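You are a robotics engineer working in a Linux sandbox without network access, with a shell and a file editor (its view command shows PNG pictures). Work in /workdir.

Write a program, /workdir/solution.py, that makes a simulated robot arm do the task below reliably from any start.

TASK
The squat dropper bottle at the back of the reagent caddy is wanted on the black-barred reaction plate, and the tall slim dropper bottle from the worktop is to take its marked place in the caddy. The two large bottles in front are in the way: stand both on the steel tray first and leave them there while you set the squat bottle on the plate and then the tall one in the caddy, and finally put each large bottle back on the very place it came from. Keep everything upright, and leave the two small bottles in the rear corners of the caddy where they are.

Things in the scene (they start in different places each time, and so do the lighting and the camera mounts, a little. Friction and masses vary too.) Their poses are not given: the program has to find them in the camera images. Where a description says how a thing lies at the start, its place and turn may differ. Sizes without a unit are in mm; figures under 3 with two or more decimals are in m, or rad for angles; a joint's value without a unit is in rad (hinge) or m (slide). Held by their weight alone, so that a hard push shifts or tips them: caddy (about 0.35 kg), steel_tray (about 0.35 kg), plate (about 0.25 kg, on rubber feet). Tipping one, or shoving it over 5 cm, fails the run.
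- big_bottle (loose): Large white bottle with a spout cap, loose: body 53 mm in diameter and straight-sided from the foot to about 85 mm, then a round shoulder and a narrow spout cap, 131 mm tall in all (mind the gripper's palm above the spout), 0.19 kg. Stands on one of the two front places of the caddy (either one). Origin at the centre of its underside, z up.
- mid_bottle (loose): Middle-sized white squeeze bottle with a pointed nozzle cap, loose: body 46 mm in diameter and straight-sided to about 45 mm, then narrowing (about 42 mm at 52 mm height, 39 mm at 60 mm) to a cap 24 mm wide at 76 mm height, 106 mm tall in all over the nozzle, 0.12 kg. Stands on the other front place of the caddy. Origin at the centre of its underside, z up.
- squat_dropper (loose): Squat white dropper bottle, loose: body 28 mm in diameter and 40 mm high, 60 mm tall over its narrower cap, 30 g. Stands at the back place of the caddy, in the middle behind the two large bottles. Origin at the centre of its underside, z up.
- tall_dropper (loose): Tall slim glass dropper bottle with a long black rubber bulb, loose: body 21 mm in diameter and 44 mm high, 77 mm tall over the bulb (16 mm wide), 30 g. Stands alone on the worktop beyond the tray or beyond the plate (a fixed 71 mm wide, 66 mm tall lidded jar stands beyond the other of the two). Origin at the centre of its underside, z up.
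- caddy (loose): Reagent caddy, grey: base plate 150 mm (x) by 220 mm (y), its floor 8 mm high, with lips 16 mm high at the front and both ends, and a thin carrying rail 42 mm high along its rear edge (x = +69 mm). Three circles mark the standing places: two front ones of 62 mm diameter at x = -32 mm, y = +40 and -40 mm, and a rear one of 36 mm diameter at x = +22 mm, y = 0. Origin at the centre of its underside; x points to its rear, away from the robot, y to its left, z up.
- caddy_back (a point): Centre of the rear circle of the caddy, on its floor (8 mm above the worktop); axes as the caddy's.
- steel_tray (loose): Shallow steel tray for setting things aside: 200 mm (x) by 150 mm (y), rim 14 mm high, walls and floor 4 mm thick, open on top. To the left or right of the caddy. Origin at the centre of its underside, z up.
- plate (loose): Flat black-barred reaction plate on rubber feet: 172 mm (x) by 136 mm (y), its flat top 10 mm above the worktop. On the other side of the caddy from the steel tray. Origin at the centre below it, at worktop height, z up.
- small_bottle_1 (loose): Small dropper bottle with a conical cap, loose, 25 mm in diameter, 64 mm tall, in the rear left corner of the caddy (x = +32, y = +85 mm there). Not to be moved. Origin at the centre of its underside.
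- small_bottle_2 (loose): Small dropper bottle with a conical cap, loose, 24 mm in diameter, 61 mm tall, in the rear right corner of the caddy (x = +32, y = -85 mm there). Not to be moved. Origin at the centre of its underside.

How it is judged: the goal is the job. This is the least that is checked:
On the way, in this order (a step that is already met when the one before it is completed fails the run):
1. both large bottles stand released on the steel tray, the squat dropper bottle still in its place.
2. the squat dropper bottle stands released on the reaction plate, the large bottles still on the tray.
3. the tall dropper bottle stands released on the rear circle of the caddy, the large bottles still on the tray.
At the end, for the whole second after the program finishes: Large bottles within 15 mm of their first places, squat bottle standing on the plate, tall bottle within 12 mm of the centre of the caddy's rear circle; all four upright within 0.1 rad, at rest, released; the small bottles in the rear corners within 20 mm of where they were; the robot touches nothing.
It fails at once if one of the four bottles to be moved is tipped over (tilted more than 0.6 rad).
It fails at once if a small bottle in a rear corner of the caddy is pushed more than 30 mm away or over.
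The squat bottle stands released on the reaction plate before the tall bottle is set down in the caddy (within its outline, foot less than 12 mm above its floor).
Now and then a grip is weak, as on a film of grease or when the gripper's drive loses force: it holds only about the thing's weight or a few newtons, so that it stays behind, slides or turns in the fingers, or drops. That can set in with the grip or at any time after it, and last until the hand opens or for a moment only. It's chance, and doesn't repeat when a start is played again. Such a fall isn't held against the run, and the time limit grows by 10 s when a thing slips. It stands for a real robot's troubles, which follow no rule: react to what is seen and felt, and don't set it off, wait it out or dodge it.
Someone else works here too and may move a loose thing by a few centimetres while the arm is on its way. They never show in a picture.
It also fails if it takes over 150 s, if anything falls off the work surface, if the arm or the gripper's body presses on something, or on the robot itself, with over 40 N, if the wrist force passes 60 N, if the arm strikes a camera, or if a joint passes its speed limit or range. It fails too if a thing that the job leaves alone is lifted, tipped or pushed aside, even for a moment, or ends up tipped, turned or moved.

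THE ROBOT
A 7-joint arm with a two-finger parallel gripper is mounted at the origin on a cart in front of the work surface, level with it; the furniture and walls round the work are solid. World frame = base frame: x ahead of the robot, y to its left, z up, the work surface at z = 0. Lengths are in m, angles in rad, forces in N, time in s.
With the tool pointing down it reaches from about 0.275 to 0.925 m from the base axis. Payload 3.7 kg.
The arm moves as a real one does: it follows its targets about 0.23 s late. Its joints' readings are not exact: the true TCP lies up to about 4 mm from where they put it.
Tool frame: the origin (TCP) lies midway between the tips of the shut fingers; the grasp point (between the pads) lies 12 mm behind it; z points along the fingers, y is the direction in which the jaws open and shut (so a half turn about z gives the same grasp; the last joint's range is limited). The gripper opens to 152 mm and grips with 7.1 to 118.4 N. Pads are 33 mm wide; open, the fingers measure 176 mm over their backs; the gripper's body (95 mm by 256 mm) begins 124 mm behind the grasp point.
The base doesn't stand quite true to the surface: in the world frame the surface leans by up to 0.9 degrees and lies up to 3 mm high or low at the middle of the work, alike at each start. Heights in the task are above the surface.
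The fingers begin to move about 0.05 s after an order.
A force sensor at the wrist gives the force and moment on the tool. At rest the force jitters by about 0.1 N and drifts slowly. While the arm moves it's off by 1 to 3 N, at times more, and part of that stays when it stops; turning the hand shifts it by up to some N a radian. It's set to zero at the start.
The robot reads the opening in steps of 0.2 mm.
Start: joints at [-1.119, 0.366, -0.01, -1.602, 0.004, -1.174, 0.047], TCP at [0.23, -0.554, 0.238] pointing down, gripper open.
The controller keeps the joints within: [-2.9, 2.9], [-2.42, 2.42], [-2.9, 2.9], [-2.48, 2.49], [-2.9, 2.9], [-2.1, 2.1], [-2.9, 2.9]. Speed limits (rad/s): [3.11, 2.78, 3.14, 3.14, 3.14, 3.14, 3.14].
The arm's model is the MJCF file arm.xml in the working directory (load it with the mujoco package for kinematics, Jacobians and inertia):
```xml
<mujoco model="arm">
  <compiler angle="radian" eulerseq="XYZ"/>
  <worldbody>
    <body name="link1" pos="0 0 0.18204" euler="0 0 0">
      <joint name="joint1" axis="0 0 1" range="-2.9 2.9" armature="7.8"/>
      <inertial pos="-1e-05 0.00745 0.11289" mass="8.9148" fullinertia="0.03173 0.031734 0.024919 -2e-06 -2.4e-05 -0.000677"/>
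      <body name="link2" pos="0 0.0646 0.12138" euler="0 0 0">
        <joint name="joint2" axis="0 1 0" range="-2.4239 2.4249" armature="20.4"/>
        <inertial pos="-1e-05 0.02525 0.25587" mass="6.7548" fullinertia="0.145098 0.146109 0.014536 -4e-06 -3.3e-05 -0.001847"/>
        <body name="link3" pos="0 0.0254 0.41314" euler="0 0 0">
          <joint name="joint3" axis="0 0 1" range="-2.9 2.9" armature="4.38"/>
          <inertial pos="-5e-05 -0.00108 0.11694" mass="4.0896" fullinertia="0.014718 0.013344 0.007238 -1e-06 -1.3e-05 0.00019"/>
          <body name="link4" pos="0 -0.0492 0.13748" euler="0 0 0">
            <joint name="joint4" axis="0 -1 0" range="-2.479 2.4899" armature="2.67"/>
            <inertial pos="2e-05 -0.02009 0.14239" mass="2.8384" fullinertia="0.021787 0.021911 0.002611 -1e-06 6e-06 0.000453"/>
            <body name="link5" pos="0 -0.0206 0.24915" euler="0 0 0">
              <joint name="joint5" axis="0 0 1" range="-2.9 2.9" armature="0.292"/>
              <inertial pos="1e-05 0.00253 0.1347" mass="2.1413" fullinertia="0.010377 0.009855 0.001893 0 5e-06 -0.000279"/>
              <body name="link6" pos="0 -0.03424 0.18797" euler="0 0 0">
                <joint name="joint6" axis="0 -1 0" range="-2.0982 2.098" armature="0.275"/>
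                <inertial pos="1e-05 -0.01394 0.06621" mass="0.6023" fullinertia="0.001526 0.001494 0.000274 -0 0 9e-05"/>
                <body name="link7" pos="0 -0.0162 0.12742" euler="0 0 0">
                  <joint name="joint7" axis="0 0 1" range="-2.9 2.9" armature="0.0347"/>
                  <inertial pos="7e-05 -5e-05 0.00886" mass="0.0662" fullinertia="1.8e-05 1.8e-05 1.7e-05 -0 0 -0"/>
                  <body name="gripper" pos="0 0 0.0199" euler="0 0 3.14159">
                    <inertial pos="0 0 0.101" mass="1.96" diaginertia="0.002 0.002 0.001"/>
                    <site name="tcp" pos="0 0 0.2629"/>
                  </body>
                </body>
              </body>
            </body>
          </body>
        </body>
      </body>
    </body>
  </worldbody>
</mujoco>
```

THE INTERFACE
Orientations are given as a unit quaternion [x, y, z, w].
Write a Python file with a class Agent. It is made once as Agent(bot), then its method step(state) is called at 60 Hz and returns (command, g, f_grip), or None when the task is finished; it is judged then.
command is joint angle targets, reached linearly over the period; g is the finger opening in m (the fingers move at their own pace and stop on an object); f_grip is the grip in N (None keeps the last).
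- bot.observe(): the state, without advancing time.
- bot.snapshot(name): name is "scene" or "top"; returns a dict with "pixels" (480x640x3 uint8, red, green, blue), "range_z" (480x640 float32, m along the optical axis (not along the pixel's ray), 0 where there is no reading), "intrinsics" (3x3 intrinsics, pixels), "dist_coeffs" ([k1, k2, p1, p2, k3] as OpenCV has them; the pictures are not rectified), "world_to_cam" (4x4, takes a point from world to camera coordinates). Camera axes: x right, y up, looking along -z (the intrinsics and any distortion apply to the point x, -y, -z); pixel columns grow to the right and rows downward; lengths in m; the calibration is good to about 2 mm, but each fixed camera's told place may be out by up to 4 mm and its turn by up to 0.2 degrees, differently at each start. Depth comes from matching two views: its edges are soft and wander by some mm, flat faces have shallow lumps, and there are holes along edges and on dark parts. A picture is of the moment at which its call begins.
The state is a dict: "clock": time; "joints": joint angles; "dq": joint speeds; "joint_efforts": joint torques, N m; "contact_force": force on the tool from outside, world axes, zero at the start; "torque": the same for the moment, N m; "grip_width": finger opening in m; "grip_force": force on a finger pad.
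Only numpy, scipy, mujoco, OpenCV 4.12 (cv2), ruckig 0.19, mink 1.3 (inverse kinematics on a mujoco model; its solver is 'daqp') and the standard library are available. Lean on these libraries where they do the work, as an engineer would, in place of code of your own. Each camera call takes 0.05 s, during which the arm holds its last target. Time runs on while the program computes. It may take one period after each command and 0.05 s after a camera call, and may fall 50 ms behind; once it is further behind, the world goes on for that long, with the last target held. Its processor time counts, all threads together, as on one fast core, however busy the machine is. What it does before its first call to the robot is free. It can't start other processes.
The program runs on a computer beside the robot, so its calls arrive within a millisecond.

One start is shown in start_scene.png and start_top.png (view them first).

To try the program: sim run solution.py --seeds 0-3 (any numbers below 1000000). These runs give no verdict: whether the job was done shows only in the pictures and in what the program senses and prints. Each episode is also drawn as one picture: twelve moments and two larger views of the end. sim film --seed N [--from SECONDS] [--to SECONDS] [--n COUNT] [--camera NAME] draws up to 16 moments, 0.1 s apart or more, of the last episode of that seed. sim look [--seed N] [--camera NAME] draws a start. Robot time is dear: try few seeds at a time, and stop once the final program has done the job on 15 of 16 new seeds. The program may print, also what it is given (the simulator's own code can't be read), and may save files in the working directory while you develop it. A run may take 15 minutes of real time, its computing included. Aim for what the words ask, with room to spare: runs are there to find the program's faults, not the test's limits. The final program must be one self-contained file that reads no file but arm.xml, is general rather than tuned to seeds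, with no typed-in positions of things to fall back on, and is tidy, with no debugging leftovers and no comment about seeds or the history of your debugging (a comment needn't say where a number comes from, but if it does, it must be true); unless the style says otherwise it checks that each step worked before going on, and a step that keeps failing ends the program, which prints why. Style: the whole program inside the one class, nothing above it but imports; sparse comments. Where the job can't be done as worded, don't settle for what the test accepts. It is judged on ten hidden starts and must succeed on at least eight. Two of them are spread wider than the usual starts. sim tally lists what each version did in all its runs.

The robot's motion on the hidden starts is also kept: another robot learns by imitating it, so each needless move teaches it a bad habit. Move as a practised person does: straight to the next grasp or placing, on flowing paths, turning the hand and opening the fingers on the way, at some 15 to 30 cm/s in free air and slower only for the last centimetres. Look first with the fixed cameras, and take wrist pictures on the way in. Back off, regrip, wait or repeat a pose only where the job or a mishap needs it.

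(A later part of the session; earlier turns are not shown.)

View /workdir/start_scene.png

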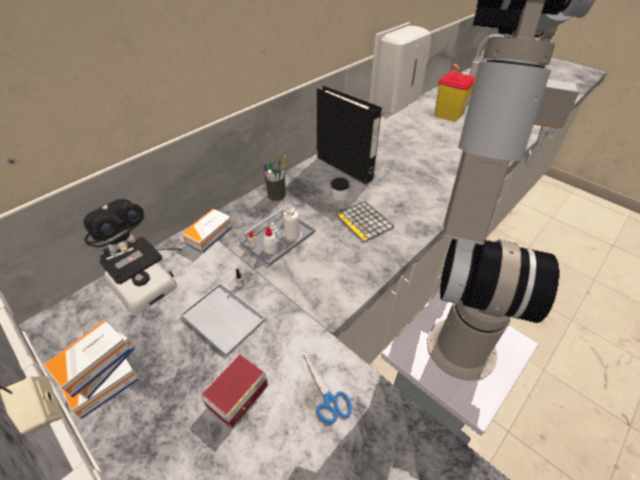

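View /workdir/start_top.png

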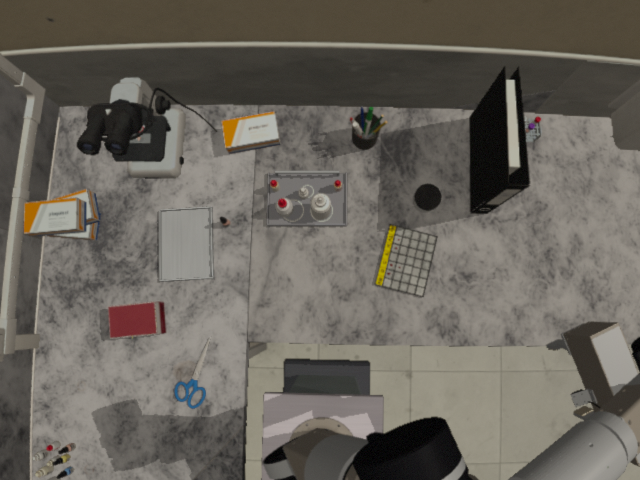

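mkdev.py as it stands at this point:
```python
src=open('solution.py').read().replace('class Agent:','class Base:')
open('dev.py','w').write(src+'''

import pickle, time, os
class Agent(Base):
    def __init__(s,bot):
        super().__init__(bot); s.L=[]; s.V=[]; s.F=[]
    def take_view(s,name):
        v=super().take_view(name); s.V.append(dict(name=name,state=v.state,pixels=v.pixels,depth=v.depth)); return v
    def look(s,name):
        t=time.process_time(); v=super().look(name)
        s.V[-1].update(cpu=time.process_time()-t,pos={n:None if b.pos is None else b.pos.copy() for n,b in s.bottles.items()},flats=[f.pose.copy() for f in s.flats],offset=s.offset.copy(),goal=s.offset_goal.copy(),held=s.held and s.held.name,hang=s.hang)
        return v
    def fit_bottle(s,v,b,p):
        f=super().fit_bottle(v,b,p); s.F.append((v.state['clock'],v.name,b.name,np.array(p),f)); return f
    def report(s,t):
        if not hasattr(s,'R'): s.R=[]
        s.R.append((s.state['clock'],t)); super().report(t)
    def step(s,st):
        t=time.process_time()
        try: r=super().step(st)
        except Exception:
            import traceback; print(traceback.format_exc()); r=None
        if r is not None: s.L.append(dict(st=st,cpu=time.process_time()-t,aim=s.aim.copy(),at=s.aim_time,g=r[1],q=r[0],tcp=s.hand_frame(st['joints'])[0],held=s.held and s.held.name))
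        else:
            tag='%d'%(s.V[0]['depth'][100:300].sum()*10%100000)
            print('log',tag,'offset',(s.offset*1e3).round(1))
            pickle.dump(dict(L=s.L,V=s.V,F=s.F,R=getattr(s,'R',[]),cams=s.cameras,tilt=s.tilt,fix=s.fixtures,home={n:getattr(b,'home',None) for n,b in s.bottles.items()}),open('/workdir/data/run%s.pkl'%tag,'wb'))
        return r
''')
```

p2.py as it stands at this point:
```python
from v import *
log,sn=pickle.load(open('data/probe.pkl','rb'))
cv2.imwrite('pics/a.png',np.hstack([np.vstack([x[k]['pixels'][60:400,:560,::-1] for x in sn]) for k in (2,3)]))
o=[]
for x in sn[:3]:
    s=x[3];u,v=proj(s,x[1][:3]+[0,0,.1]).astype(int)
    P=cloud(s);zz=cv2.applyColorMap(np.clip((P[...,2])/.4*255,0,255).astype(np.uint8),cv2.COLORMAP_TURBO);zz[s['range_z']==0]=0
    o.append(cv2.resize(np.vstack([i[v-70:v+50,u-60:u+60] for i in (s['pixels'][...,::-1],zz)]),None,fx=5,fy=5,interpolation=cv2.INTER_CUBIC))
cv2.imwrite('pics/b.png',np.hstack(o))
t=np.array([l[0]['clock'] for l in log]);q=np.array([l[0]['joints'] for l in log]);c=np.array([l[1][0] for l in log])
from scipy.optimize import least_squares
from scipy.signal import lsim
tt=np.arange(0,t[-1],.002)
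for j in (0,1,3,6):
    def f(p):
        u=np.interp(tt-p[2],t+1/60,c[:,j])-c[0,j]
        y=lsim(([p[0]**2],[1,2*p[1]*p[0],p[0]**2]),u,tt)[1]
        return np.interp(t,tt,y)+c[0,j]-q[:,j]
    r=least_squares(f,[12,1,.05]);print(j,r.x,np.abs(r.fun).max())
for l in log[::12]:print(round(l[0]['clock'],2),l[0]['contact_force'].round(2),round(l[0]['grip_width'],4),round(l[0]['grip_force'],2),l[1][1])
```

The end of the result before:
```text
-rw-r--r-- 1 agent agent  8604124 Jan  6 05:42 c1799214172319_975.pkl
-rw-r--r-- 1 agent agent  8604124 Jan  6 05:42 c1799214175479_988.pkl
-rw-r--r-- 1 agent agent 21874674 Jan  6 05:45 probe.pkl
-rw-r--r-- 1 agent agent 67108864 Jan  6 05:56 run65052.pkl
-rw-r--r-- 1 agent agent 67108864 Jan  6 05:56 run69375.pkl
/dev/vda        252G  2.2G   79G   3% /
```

```bash
cd /workdir; python - <<'E'
s=open('mkdev.py').read()
s=s.replace("            pickle.dump(","""            for v in s.V:
                v['pixels']=cv2.imencode('.jpg',v['pixels'],[1,92])[1]; v['depth']=cv2.imencode('.png',(v['depth'].clip(0,2)*2000).round().astype(np.uint16))[1]
            pickle.dump(""")
open('mkdev.py','w').write(s)
E
python mkdev.py; sim run dev.py --seeds 2-7; ls -la data/run*
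```

```text
seed 2: ran (39.68 s, 1.07 s of it while the program computed)
  peaks (forces smoothed over 0.04 s; joint_speed as a share of its limit): {'wrist_N': 31.15, 'joint_speed': 0.55}; upsets: ['steel_tray was moved 19 mm at 2.3 s']
  printed:
      2.5 s  the tray has moved by 25 mm
      6.7 s  the mid bottle is down on the tray; dz 1.9 [-2.6  0.8 26.4]
     12.5 s  the big bottle is down on the tray; dz 1.2 [-1.1  0.8 12.9]
     19.0 s  the squat bottle is down on the plate; dz 1.6 [-1.9 -0.  12.4]
     23.9 s  the tall bottle is down on the caddy; dz 0.9 [-3.2  1.  13.2]
     30.1 s  the big bottle is down on the caddy; dz -1.7 [ 1.5 -1.1 14.2]
     36.2 s  the mid bottle is down on the caddy; dz -0.3 [-1.   0.2  4.8]
     37.7 s  done
    log 257 offset [ 0.1  4.  -5.2]
seed 3: ran (41.27 s, 1.05 s of it while the program computed)
  peaks (forces smoothed over 0.04 s; joint_speed as a share of its limit): {'wrist_N': 31.9, 'joint_speed': 0.5}; upsets: ['steel_tray was moved 25 mm at 1.3 s']
  printed:
      1.5 s  the tray has moved by 17 mm
      6.9 s  the big bottle is down on the tray; dz -0.6 [-0.7 -0.1  4.4]
     13.5 s  the mid bottle is down on the tray; dz -0.7 [ 0.1  2.1 10.6]
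     19.5 s  the squat bottle is down on the plate; dz 2.2 [-4.7 -1.8 28.6]
     25.6 s  the tall bottle is down on the caddy; dz -0.4 [-1.2 -0.3  2.5]
     31.8 s  the mid bottle is down on the caddy; dz 1.4 [-2.8 -2.6 22.7]
     37.9 s  the big bottle is down on the caddy; dz 0.9 [-3.3 -0.  15.5]
     39.3 s  done
    log 84304 offset [-5.   1.1 -3.7]
seed 4: ran (40.72 s, 1.03 s of it while the program computed)
  peaks (forces smoothed over 0.04 s; joint_speed as a share of its limit): {'wrist_N': 35.8, 'joint_speed': 0.58}
  printed:
      6.8 s  the mid bottle is down on the tray; dz 0.4 [-0.1  0.7  5.1]
     13.2 s  the big bottle is down on the tray; dz 0.0 [-0.2  1.  10.3]
     19.5 s  the squat bottle is down on the plate; dz 1.6 [-1.9  0.2 13.6]
     24.8 s  the tall bottle is down on the caddy; dz -0.2 [-0.3  0.8  7.5]
     30.8 s  the big bottle is down on the caddy; dz -0.1 [-0.7 -0.4  3.1]
     37.2 s  the mid bottle is down on the caddy; dz 0.6 [-0.6 -0.   2.9]
     38.7 s  done
    log 66867 offset [-5.4  3.7 -5.4]
seed 5: ran (44.97 s, 1.15 s of it while the program computed)
  peaks (forces smoothed over 0.04 s; joint_speed as a share of its limit): {'wrist_N': 29.86, 'joint_speed': 0.45}
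  printed:
      7.5 s  the mid bottle is down on the tray; dz 0.8 [-1.1 -1.3 25.4]
     14.5 s  the big bottle is down on the tray; dz 0.8 [-1.5 -0.   9.6]
     20.9 s  the squat bottle is down on the plate; dz 0.7 [-1.2  2.4 15.9]
     27.3 s  the tall bottle is down on the caddy; dz -0.0 [-1.1  1.   3.9]
     34.1 s  the big bottle is down on the caddy; dz -0.1 [-1.1  2.1  5. ]
     41.3 s  the mid bottle is down on the caddy; dz -0.1 [-0.1  0.9  5. ]
     42.9 s  done
    log 3310 offset [-4.   2.8 -3.9]
seed 6: ran (42.82 s, 1.0 s of it while the program computed)
  peaks (forces smoothed over 0.04 s; joint_speed as a share of its limit): {'wrist_N': 38.84, 'joint_speed': 0.57}
  printed:
      7.2 s  the big bottle is down on the tray; dz 0.8 [-0.9 -0.8  7.5]
     14.3 s  the mid bottle is down on the tray; dz 0.5 [-1.2  0.1 12.8]
     20.5 s  the squat bottle is down on the plate; dz 0.5 [-0.8  2.9 20.3]
     25.9 s  the tall bottle is down on the caddy; dz 0.7 [-1.9 -1.3 14. ]
     32.7 s  the mid bottle is down on the caddy; dz -0.3 [-0.9 -0.3  3.4]
     39.4 s  the big bottle is down on the caddy; dz -0.7 [-1.2  0.3  7.5]
     40.8 s  done
    log 1214 offset [-3.8 -1.3 -3.3]
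seed 7: ran (41.17 s, 1.08 s of it while the program computed)
  peaks (forces smoothed over 0.04 s; joint_speed as a share of its limit): {'wrist_N': 31.84, 'joint_speed': 0.61}
  printed:
      6.8 s  the mid bottle is down on the tray; dz 1.0 [0.1 0.1 5.4]
     13.6 s  the big bottle is down on the tray; dz 0.2 [0.2 1.3 6.1]
     19.6 s  the squat bottle is down on the plate; dz 1.6 [-1.4 -0.3 27.5]
     24.8 s  the tall bottle is down on the caddy; dz 4.2 [ 0.4 -0.4 29.7]
     31.4 s  the big bottle is down on the caddy; dz -0.4 [-0.8 -0.4  4.5]
     37.6 s  the mid bottle is down on the caddy; dz 0.1 [-1.4 -1.  11.9]
     39.1 s  done
    log 63260 offset [-2.1  3.8 -3.8]
seed 2 drawn, picture: /workdir/pics/film_19_2.png
seed 3 drawn, picture: /workdir/pics/film_19_3.png
seed 4 drawn, picture: /workdir/pics/film_19_4.png
seed 5 drawn, picture: /workdir/pics/film_19_5.png
seed 6 drawn, picture: /workdir/pics/film_19_6.png
seed 7 drawn, picture: /workdir/pics/film_19_7.png
6 run
-rw-r--r-- 1 agent agent 42669141 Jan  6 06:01 data/run1214.pkl
-rw-r--r-- 1 agent agent 38657647 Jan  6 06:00 data/run257.pkl
-rw-r--r-- 1 agent agent 45639621 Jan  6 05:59 data/run3310.pkl
-rw-r--r-- 1 agent agent 39921546 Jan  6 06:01 data/run63260.pkl
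-rw-r--r-- 1 agent agent 40194234 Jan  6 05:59 data/run66867.pkl
-rw-r--r-- 1 agent agent 40119847 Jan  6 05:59 data/run84304.pkl
```

```bash
cd /workdir; cat > an.py <<'E'
import sys,pickle,numpy as np,cv2
np.set_printoptions(suppress=True,precision=1,linewidth=200)
def load(t): return pickle.load(open('data/run%s.pkl'%t,'rb'))
def plot(series,t,path,W=2000,H=170):
    im=np.full((H*len(series),W,3),255,np.uint8)
    for k,(name,Y) in enumerate(series):
        Y=np.array(Y,float).reshape(len(t),-1);lo,hi=Y.min(),Y.max()+1e-9
        for s in range(int(t[0])+1,int(t[-1])+1):
            x=int((s-t[0])/(t[-1]-t[0])*W);cv2.line(im,(x,k*H),(x,k*H+H),(225,)*3);cv2.putText(im,str(s),(x,k*H+H-3),0,.35,(0,0,0))
        y0=int(k*H+H-5-(0-lo)/(hi-lo)*(H-10))
        if lo<0<hi: cv2.line(im,(0,y0),(W,y0),(180,)*3)
        for j in range(Y.shape[1]):
            cv2.polylines(im,[np.c_[(t-t[0])/(t[-1]-t[0])*W,k*H+H-5-(Y[:,j]-lo)/(hi-lo)*(H-10)].astype(np.int32)],False,[(0,0,255),(0,150,0),(255,0,0),(0,0,0)][j])
        cv2.putText(im,'%s %.3g..%.3g'%(name,lo,hi),(5,k*H+15),0,.55,(0,0,0))
    cv2.imwrite(path,im)
if __name__=='__main__':
    d=load(sys.argv[1]);L=d['L']
    A=np.array([l['aim'][0] for l in L]);at=np.array([l['at'] for l in L])
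    if len(sys.argv)>2: L=[l for l in L if float(sys.argv[2])<l['st']['clock']<float(sys.argv[3])]
    t=np.array([l['st']['clock'] for l in L]);P=np.array([l['tcp'] for l in L])
    E=lambda g:P-np.stack([np.interp(t-g,at,A[:,i]) for i in range(3)],1)
    g=min(np.arange(.15,.3,.005),key=lambda g:abs(E(g)).mean());print('lag',g)
    plot([('xy',P[:,:2]),('z',P[:,2]),('vel',np.gradient(P,t,axis=0)),('err',E(g)*1e3),('yaw',[l['aim'][0,3] for l in L]),('F',np.clip([l['st']['contact_force'] for l in L],-5,8)),('w',[(l['st']['grip_width'],l['g']) for l in L]),('gf',[l['st']['grip_force'] for l in L])],t,'pics/a.png')
    print('cpu',np.percentile([v['cpu'] for v in d['V'][2:]],[50,90,100])*1e3,len(d['V']))
E
python an.py 63260 0 26
cat > an2.py <<'E'
from an import *
for tag in sys.argv[1:]:
    d=load(tag);V=d['V'][2:];print(tag)
    print(np.array([(v['state']['clock'],*v['goal']*1e3) for v in V if v['name']=='scene'][:24:3]+[(v['state']['clock'],*v['goal']*1e3) for v in V[40::8]]).T)
    for n in('big','mid','squat','tall','left','right'):
        for c in('top','scene'):
            F=[f for f in d['F'] if f[2]==n and f[1]==c and f[0]>.3 and f[4].visible>.45]
            if F: print('  ',n,c,len(F),'match',np.percentile([f[4].match for f in F],[0,10,50])*100,'err',np.percentile([f[4].error for f in F],[50,100])*1e3,'shift',np.percentile([np.linalg.norm(f[4].pos-f[3]) for f in F],[50,100])*1e3,end='')
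        print()
E
python an2.py 63260 257 1214
```

View /workdir/pics/a.png

```text
lag 0.24000000000000007
cpu [43.7 49.9 53.7] 98
63260
[[ 0.5  2.   3.   5.3  7.8  9.1 11.3 12.5 15.3 18.8 21.6 25.8 29.3 32.4 34.4]
 [ 0.3  1.8 -0.1 -0.3 -0.1 -0.1 -0.7 -0.8 -1.3 -1.8 -2.2 -2.4 -2.3 -2.2 -2.4]
 [ 3.5  5.4  4.3  3.6  4.3  4.   3.6  3.8  4.2  4.3  4.5  4.5  4.5  4.4  3.6]
 [-4.1 -5.3 -4.6 -3.9 -4.  -3.9 -3.7 -3.9 -4.4 -3.8 -3.4 -3.4 -4.2 -3.8 -3.9]]
   big top 21 match [68.1 69.3 75.3] err [4.3 4.9] shift [0.5 3.9]   big scene 55 match [72.1 76.8 81.4] err [4.6 6.3] shift [0.9 3.8]
   mid top 22 match [67.4 71.3 78.7] err [4.2 7.4] shift [0.9 2.7]   mid scene 59 match [61.5 67.5 72.9] err [3.3 4. ] shift [1.4 6.7]
   squat top 29 match [27.  30.4 57.9] err [4.1 6.3] shift [1.4 2.5]   squat scene 41 match [60.3 65.3 72.2] err [3.1 3.7] shift [1.2 5. ]
   tall top 22 match [67.4 69.4 77.3] err [3.1 3.8] shift [1.3 2.8]   tall scene 45 match [59.5 71.8 78.4] err [2.7 4.6] shift [1.5 4.2]
   left top 23 match [65.5 71.1 81.5] err [2.9 3.5] shift [1.5 3.3]   left scene 58 match [68.5 76.5 82.4] err [3.2 3.8] shift [1.4 3.7]
   right top 24 match [72.9 75.  81.8] err [2.7 4.6] shift [2.1 4.6]   right scene 52 match [63.9 68.2 75.3] err [3.6 6.1] shift [2.1 5.5]
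257
[[ 0.5  2.   3.3  5.4  7.6  8.6 11.  12.7 14.7 18.1 21.  24.9 28.3 31.5 35. ]
 [ 0.4  1.2  1.4  1.   2.2  2.1  1.1  1.2  1.7  0.3 -0.3 -0.5 -0.5 -0.5  0.1]
 [ 2.3  4.3  3.8  3.2  4.1  3.7  3.2  3.   3.3  3.8  4.1  4.1  4.2  4.2  4. ]
 [-6.2 -6.5 -5.7 -5.  -5.1 -4.9 -4.6 -4.7 -5.1 -4.4 -3.8 -3.8 -5.4 -5.2 -5.2]]
   big top 21 match [65.  67.8 75.8] err [4.9 5.8] shift [2.1 3.9]   big scene 53 match [75.3 76.2 79.8] err [3.7 4.5] shift [1.5 3.6]
   mid top 20 match [72.2 74.2 79.2] err [4.3 5.2] shift [1.3 3.5]   mid scene 56 match [69.8 71.5 77.6] err [3.1 3.9] shift [1.4 3.1]
   squat top 22 match [61.3 63.8 72.3] err [3.5 4.2] shift [1.4 2.9]   squat scene 39 match [66.4 68.3 76. ] err [3. 4.] shift [1.3 4.7]
   tall top 19 match [67.7 75.8 84.1] err [3.5 4.6] shift [2.3 5.4]   tall scene 44 match [54.8 60.3 70.4] err [3.1 4.3] shift [2.2 4.8]
   left top 20 match [71.2 76.9 82.3] err [3.1 4.4] shift [1.5 2.8]   left scene 57 match [77.8 82.  86.6] err [3.4 5.2] shift [1.4 2.9]
   right top 19 match [66.8 68.1 76. ] err [3.3 5.3] shift [1.8 3.3]   right scene 56 match [63.  75.1 79.8] err [3.5 5.4] shift [1.5 5.3]
1214
[[ 0.4  1.9  3.2  5.4  6.4  8.7  9.7 12.2 15.3 18.7 21.4 24.7 27.7 31.1 34.  37.4]
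 [-1.3  0.2 -0.2 -1.  -1.5 -1.9 -2.3 -2.5 -3.  -3.1 -2.4 -1.3 -2.5 -3.1 -3.2 -3.7]
 [-1.9  0.8  0.4 -0.1 -0.2 -0.1 -0.7 -1.  -1.3 -1.6 -1.  -0.9 -1.6 -1.1 -1.5 -1.5]
 [-3.  -3.4 -3.3 -3.  -2.8 -2.9 -2.7 -2.8 -3.2 -3.1 -3.5 -3.6 -3.  -3.1 -2.8 -3.1]]
   big top 25 match [60.6 67.9 76. ] err [4.5 6.1] shift [1.1 4.3]   big scene 62 match [75.4 77.8 80.3] err [3.3 3.9] shift [0.6 2.3]
   mid top 19 match [50.8 53.2 72. ] err [4. 6.] shift [0.7 1.8]   mid scene 64 match [74.1 77.3 80.3] err [3.5 4.4] shift [0.8 3.4]
   squat top 26 match [48.2 56.9 70.7] err [3.5 5.4] shift [1.3 3.5]   squat scene 54 match [49.3 61.5 67.4] err [2.8 3.8] shift [1.7 5.5]
   tall top 24 match [72.6 75.2 80.8] err [3.5 4.7] shift [1.5 3.8]   tall scene 56 match [63.9 67.4 76.9] err [2.8 3.8] shift [1.6 5.6]
   left top 23 match [49.1 53.5 61.4] err [3.9 5. ] shift [1.6 3. ]   left scene 67 match [62.6 67.5 75.9] err [3.3 4. ] shift [0.9 2.9]
   right top 26 match [73.9 76.9 82.9] err [3.  3.9] shift [1.3 3.5]   right scene 58 match [41.7 52.9 61.9] err [3.7 5.4] shift [1.2 3.8]
```

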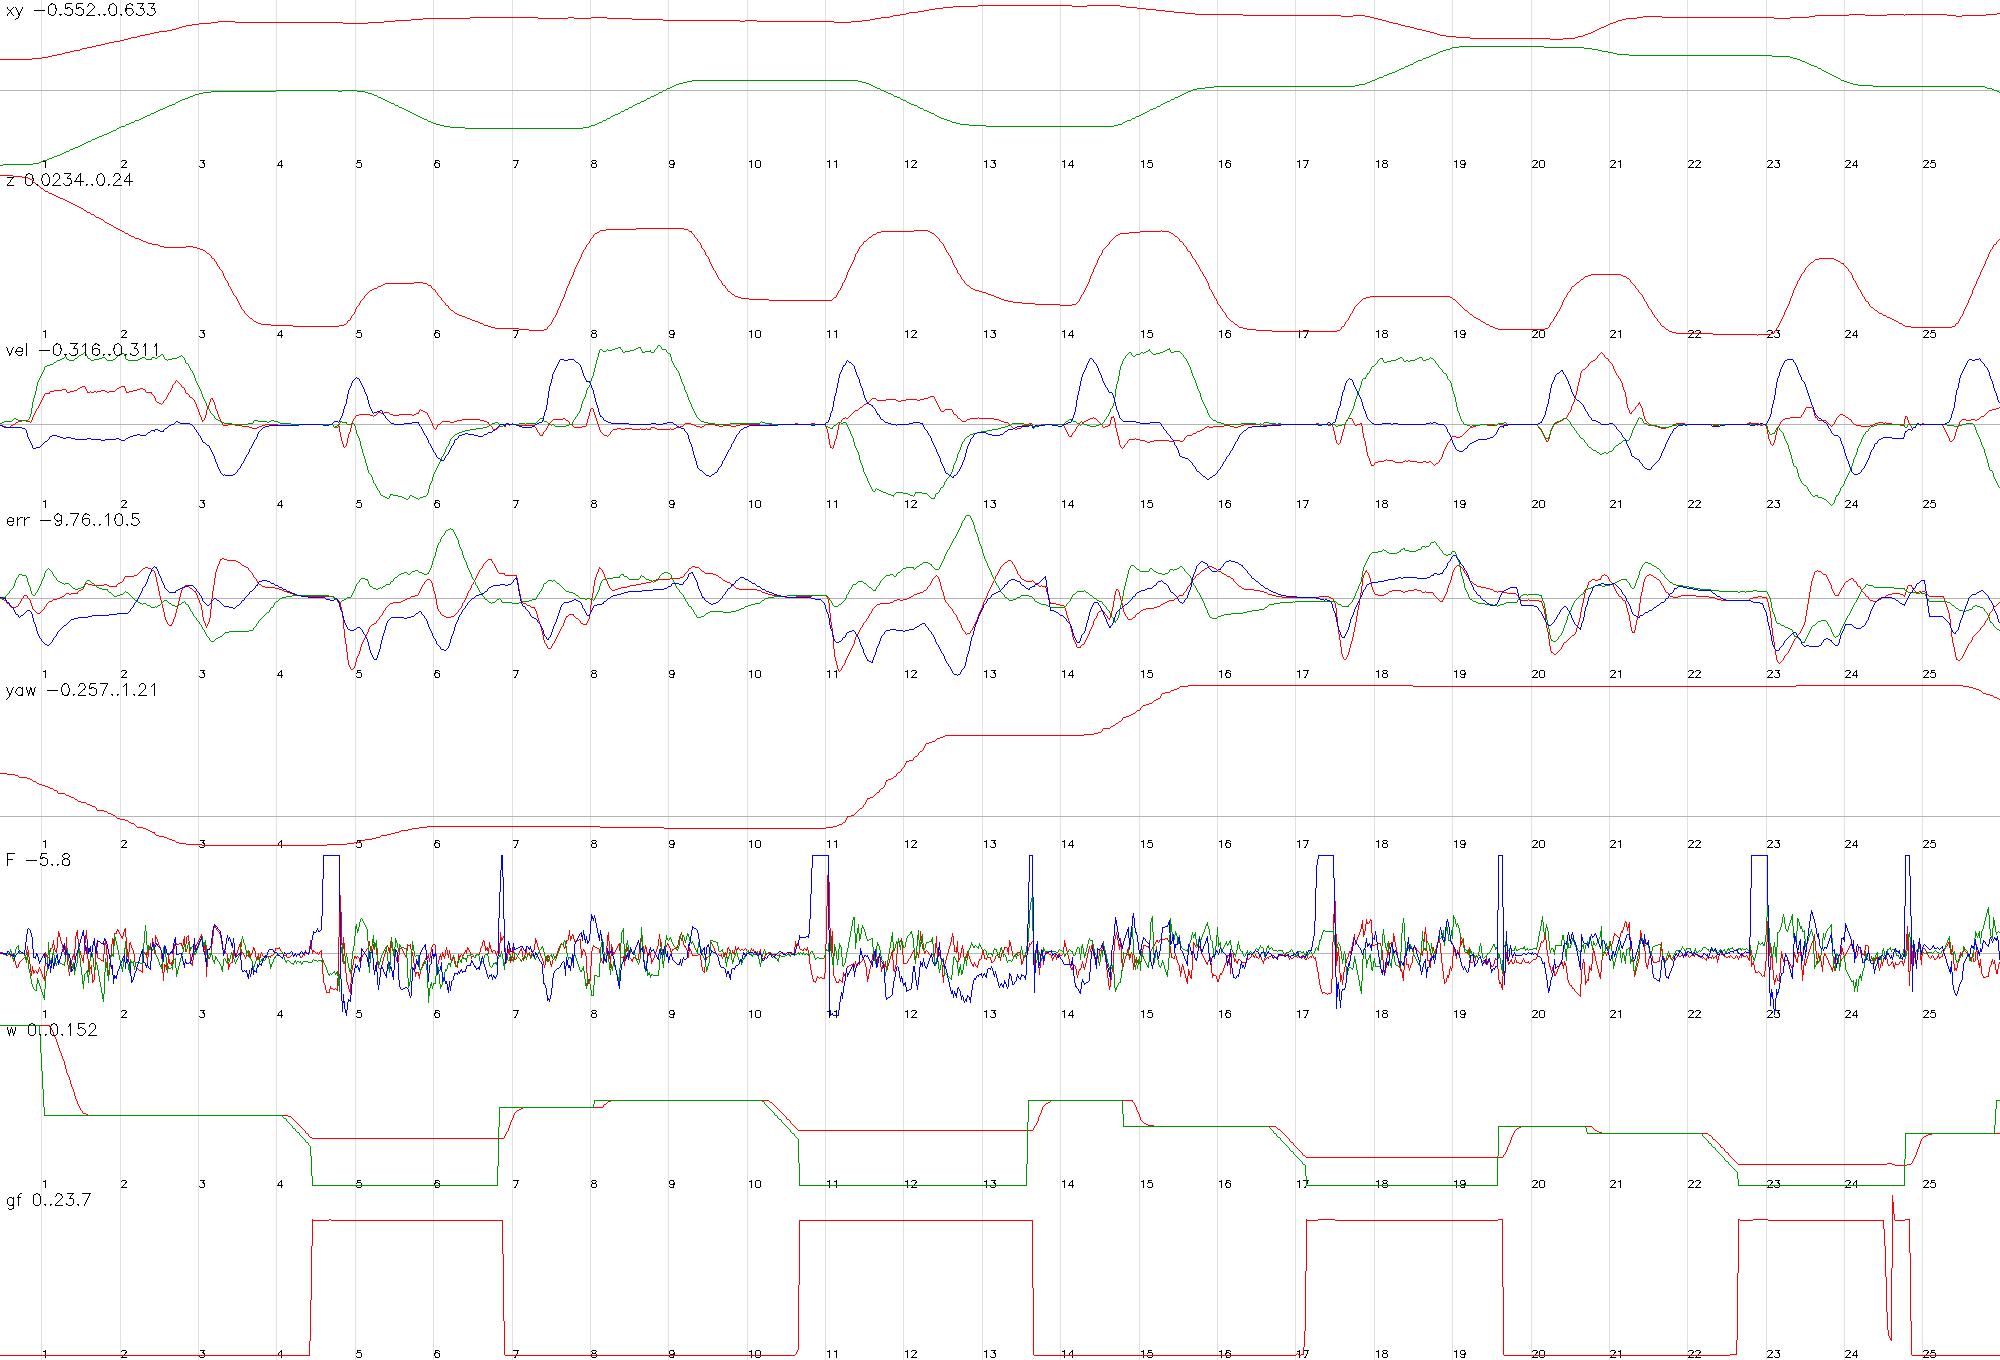

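```bash
cd /workdir; cat > id.py <<'E'
from an import *
import mujoco
from scipy.signal import lfilter,savgol_filter
from scipy.optimize import least_squares
np.set_printoptions(precision=4)
m=mujoco.MjModel.from_xml_path('arm.xml');dd=mujoco.MjData(m)
for tag in ('63260','1214'):
    L=load(tag)['L'];t=np.array([l['st']['clock'] for l in L]);q=np.array([l['st']['joints'] for l in L]);c=np.array([l['q'] for l in L]);dq=np.array([l['st']['dq'] for l in L])
    h=1/240;tt=np.arange(t[0],t[-1],h)
    tc=np.c_[t,t+1/60-1e-4].ravel();cc=np.stack([np.vstack([c[:1],c[:-1]]),c],1).reshape(-1,7)
    I=lambda x,T=t:np.stack([np.interp(tt,T,x[:,j]) for j in range(7)],1)
    C=I(cc,tc);Q=I(q);DQ=I(dq)
    def lp(u,T): a=np.exp(-h/T);return lfilter([1-a],[1,-a],u-u[0],axis=0)+u[0]
    def mod(p,j): return np.interp(tt-p[0],tt,lp(lp(C[:,j],abs(p[1])),abs(p[2])))
    E=[]
    for j in (0,1,3,5,6):
        r=least_squares(lambda p:mod(p,j)-Q[:,j],[.08,.1,.05]);print(j,r.x,r.x.sum(),r.fun.std(),abs(r.fun).max())
    r=least_squares(lambda p:mod(p,6)-Q[:,6],[.08,.1,.05]).x
    M=np.stack([mod(r,j) for j in range(7)],1);E=Q-M
    V=np.gradient(M,h,axis=0);A=np.gradient(lp(V,.02),h,axis=0)
    if tag=='63260':
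        s=tt<22
        plot([x for j in(0,1,3) for x in(('e%d'%j,E[s,j]),('v',np.c_[V[s,j],DQ[s,j]]))]+[('e5',E[s,5]),('e2,4',E[s][:,[2,4]])],tt[s],'pics/a.png')
E
python id.py
```

View /workdir/pics/a.png

```text
0 [0.0824 0.113  0.0547] 0.24999154441262278 0.003555844032769583 0.0125610751918947
1 [0.1023 0.1058 0.0524] 0.26040210496682886 0.0029500722375999312 0.010593125890410393
3 [0.0685 0.095  0.095 ] 0.25850147044731087 0.00341317808761543 0.01019711153798708
5 [0.0739 0.1313 0.0419] 0.24714315666946907 0.003222359443194464 0.00853667605303765
6 [0.0448 0.0955 0.0955] 0.2357555494310426 0.0016109142014099117 0.007406432279246422
0 [0.0803 0.1203 0.0496] 0.25023301811301585 0.0036674422893175434 0.01039276290422897
1 [0.093  0.0814 0.0814] 0.25571481857355866 0.0031263010756626005 0.010746158171039077
3 [0.0685 0.0928 0.0928] 0.2541606674373251 0.002970787982750495 0.009560333658393372
5 [0.0797 0.1365 0.0339] 0.2501389934024325 0.0028873798233159526 0.009403062422812192
6 [0.0452 0.0954 0.0954] 0.23591120812553754 0.0016330880358962712 0.0069630234588564655
```

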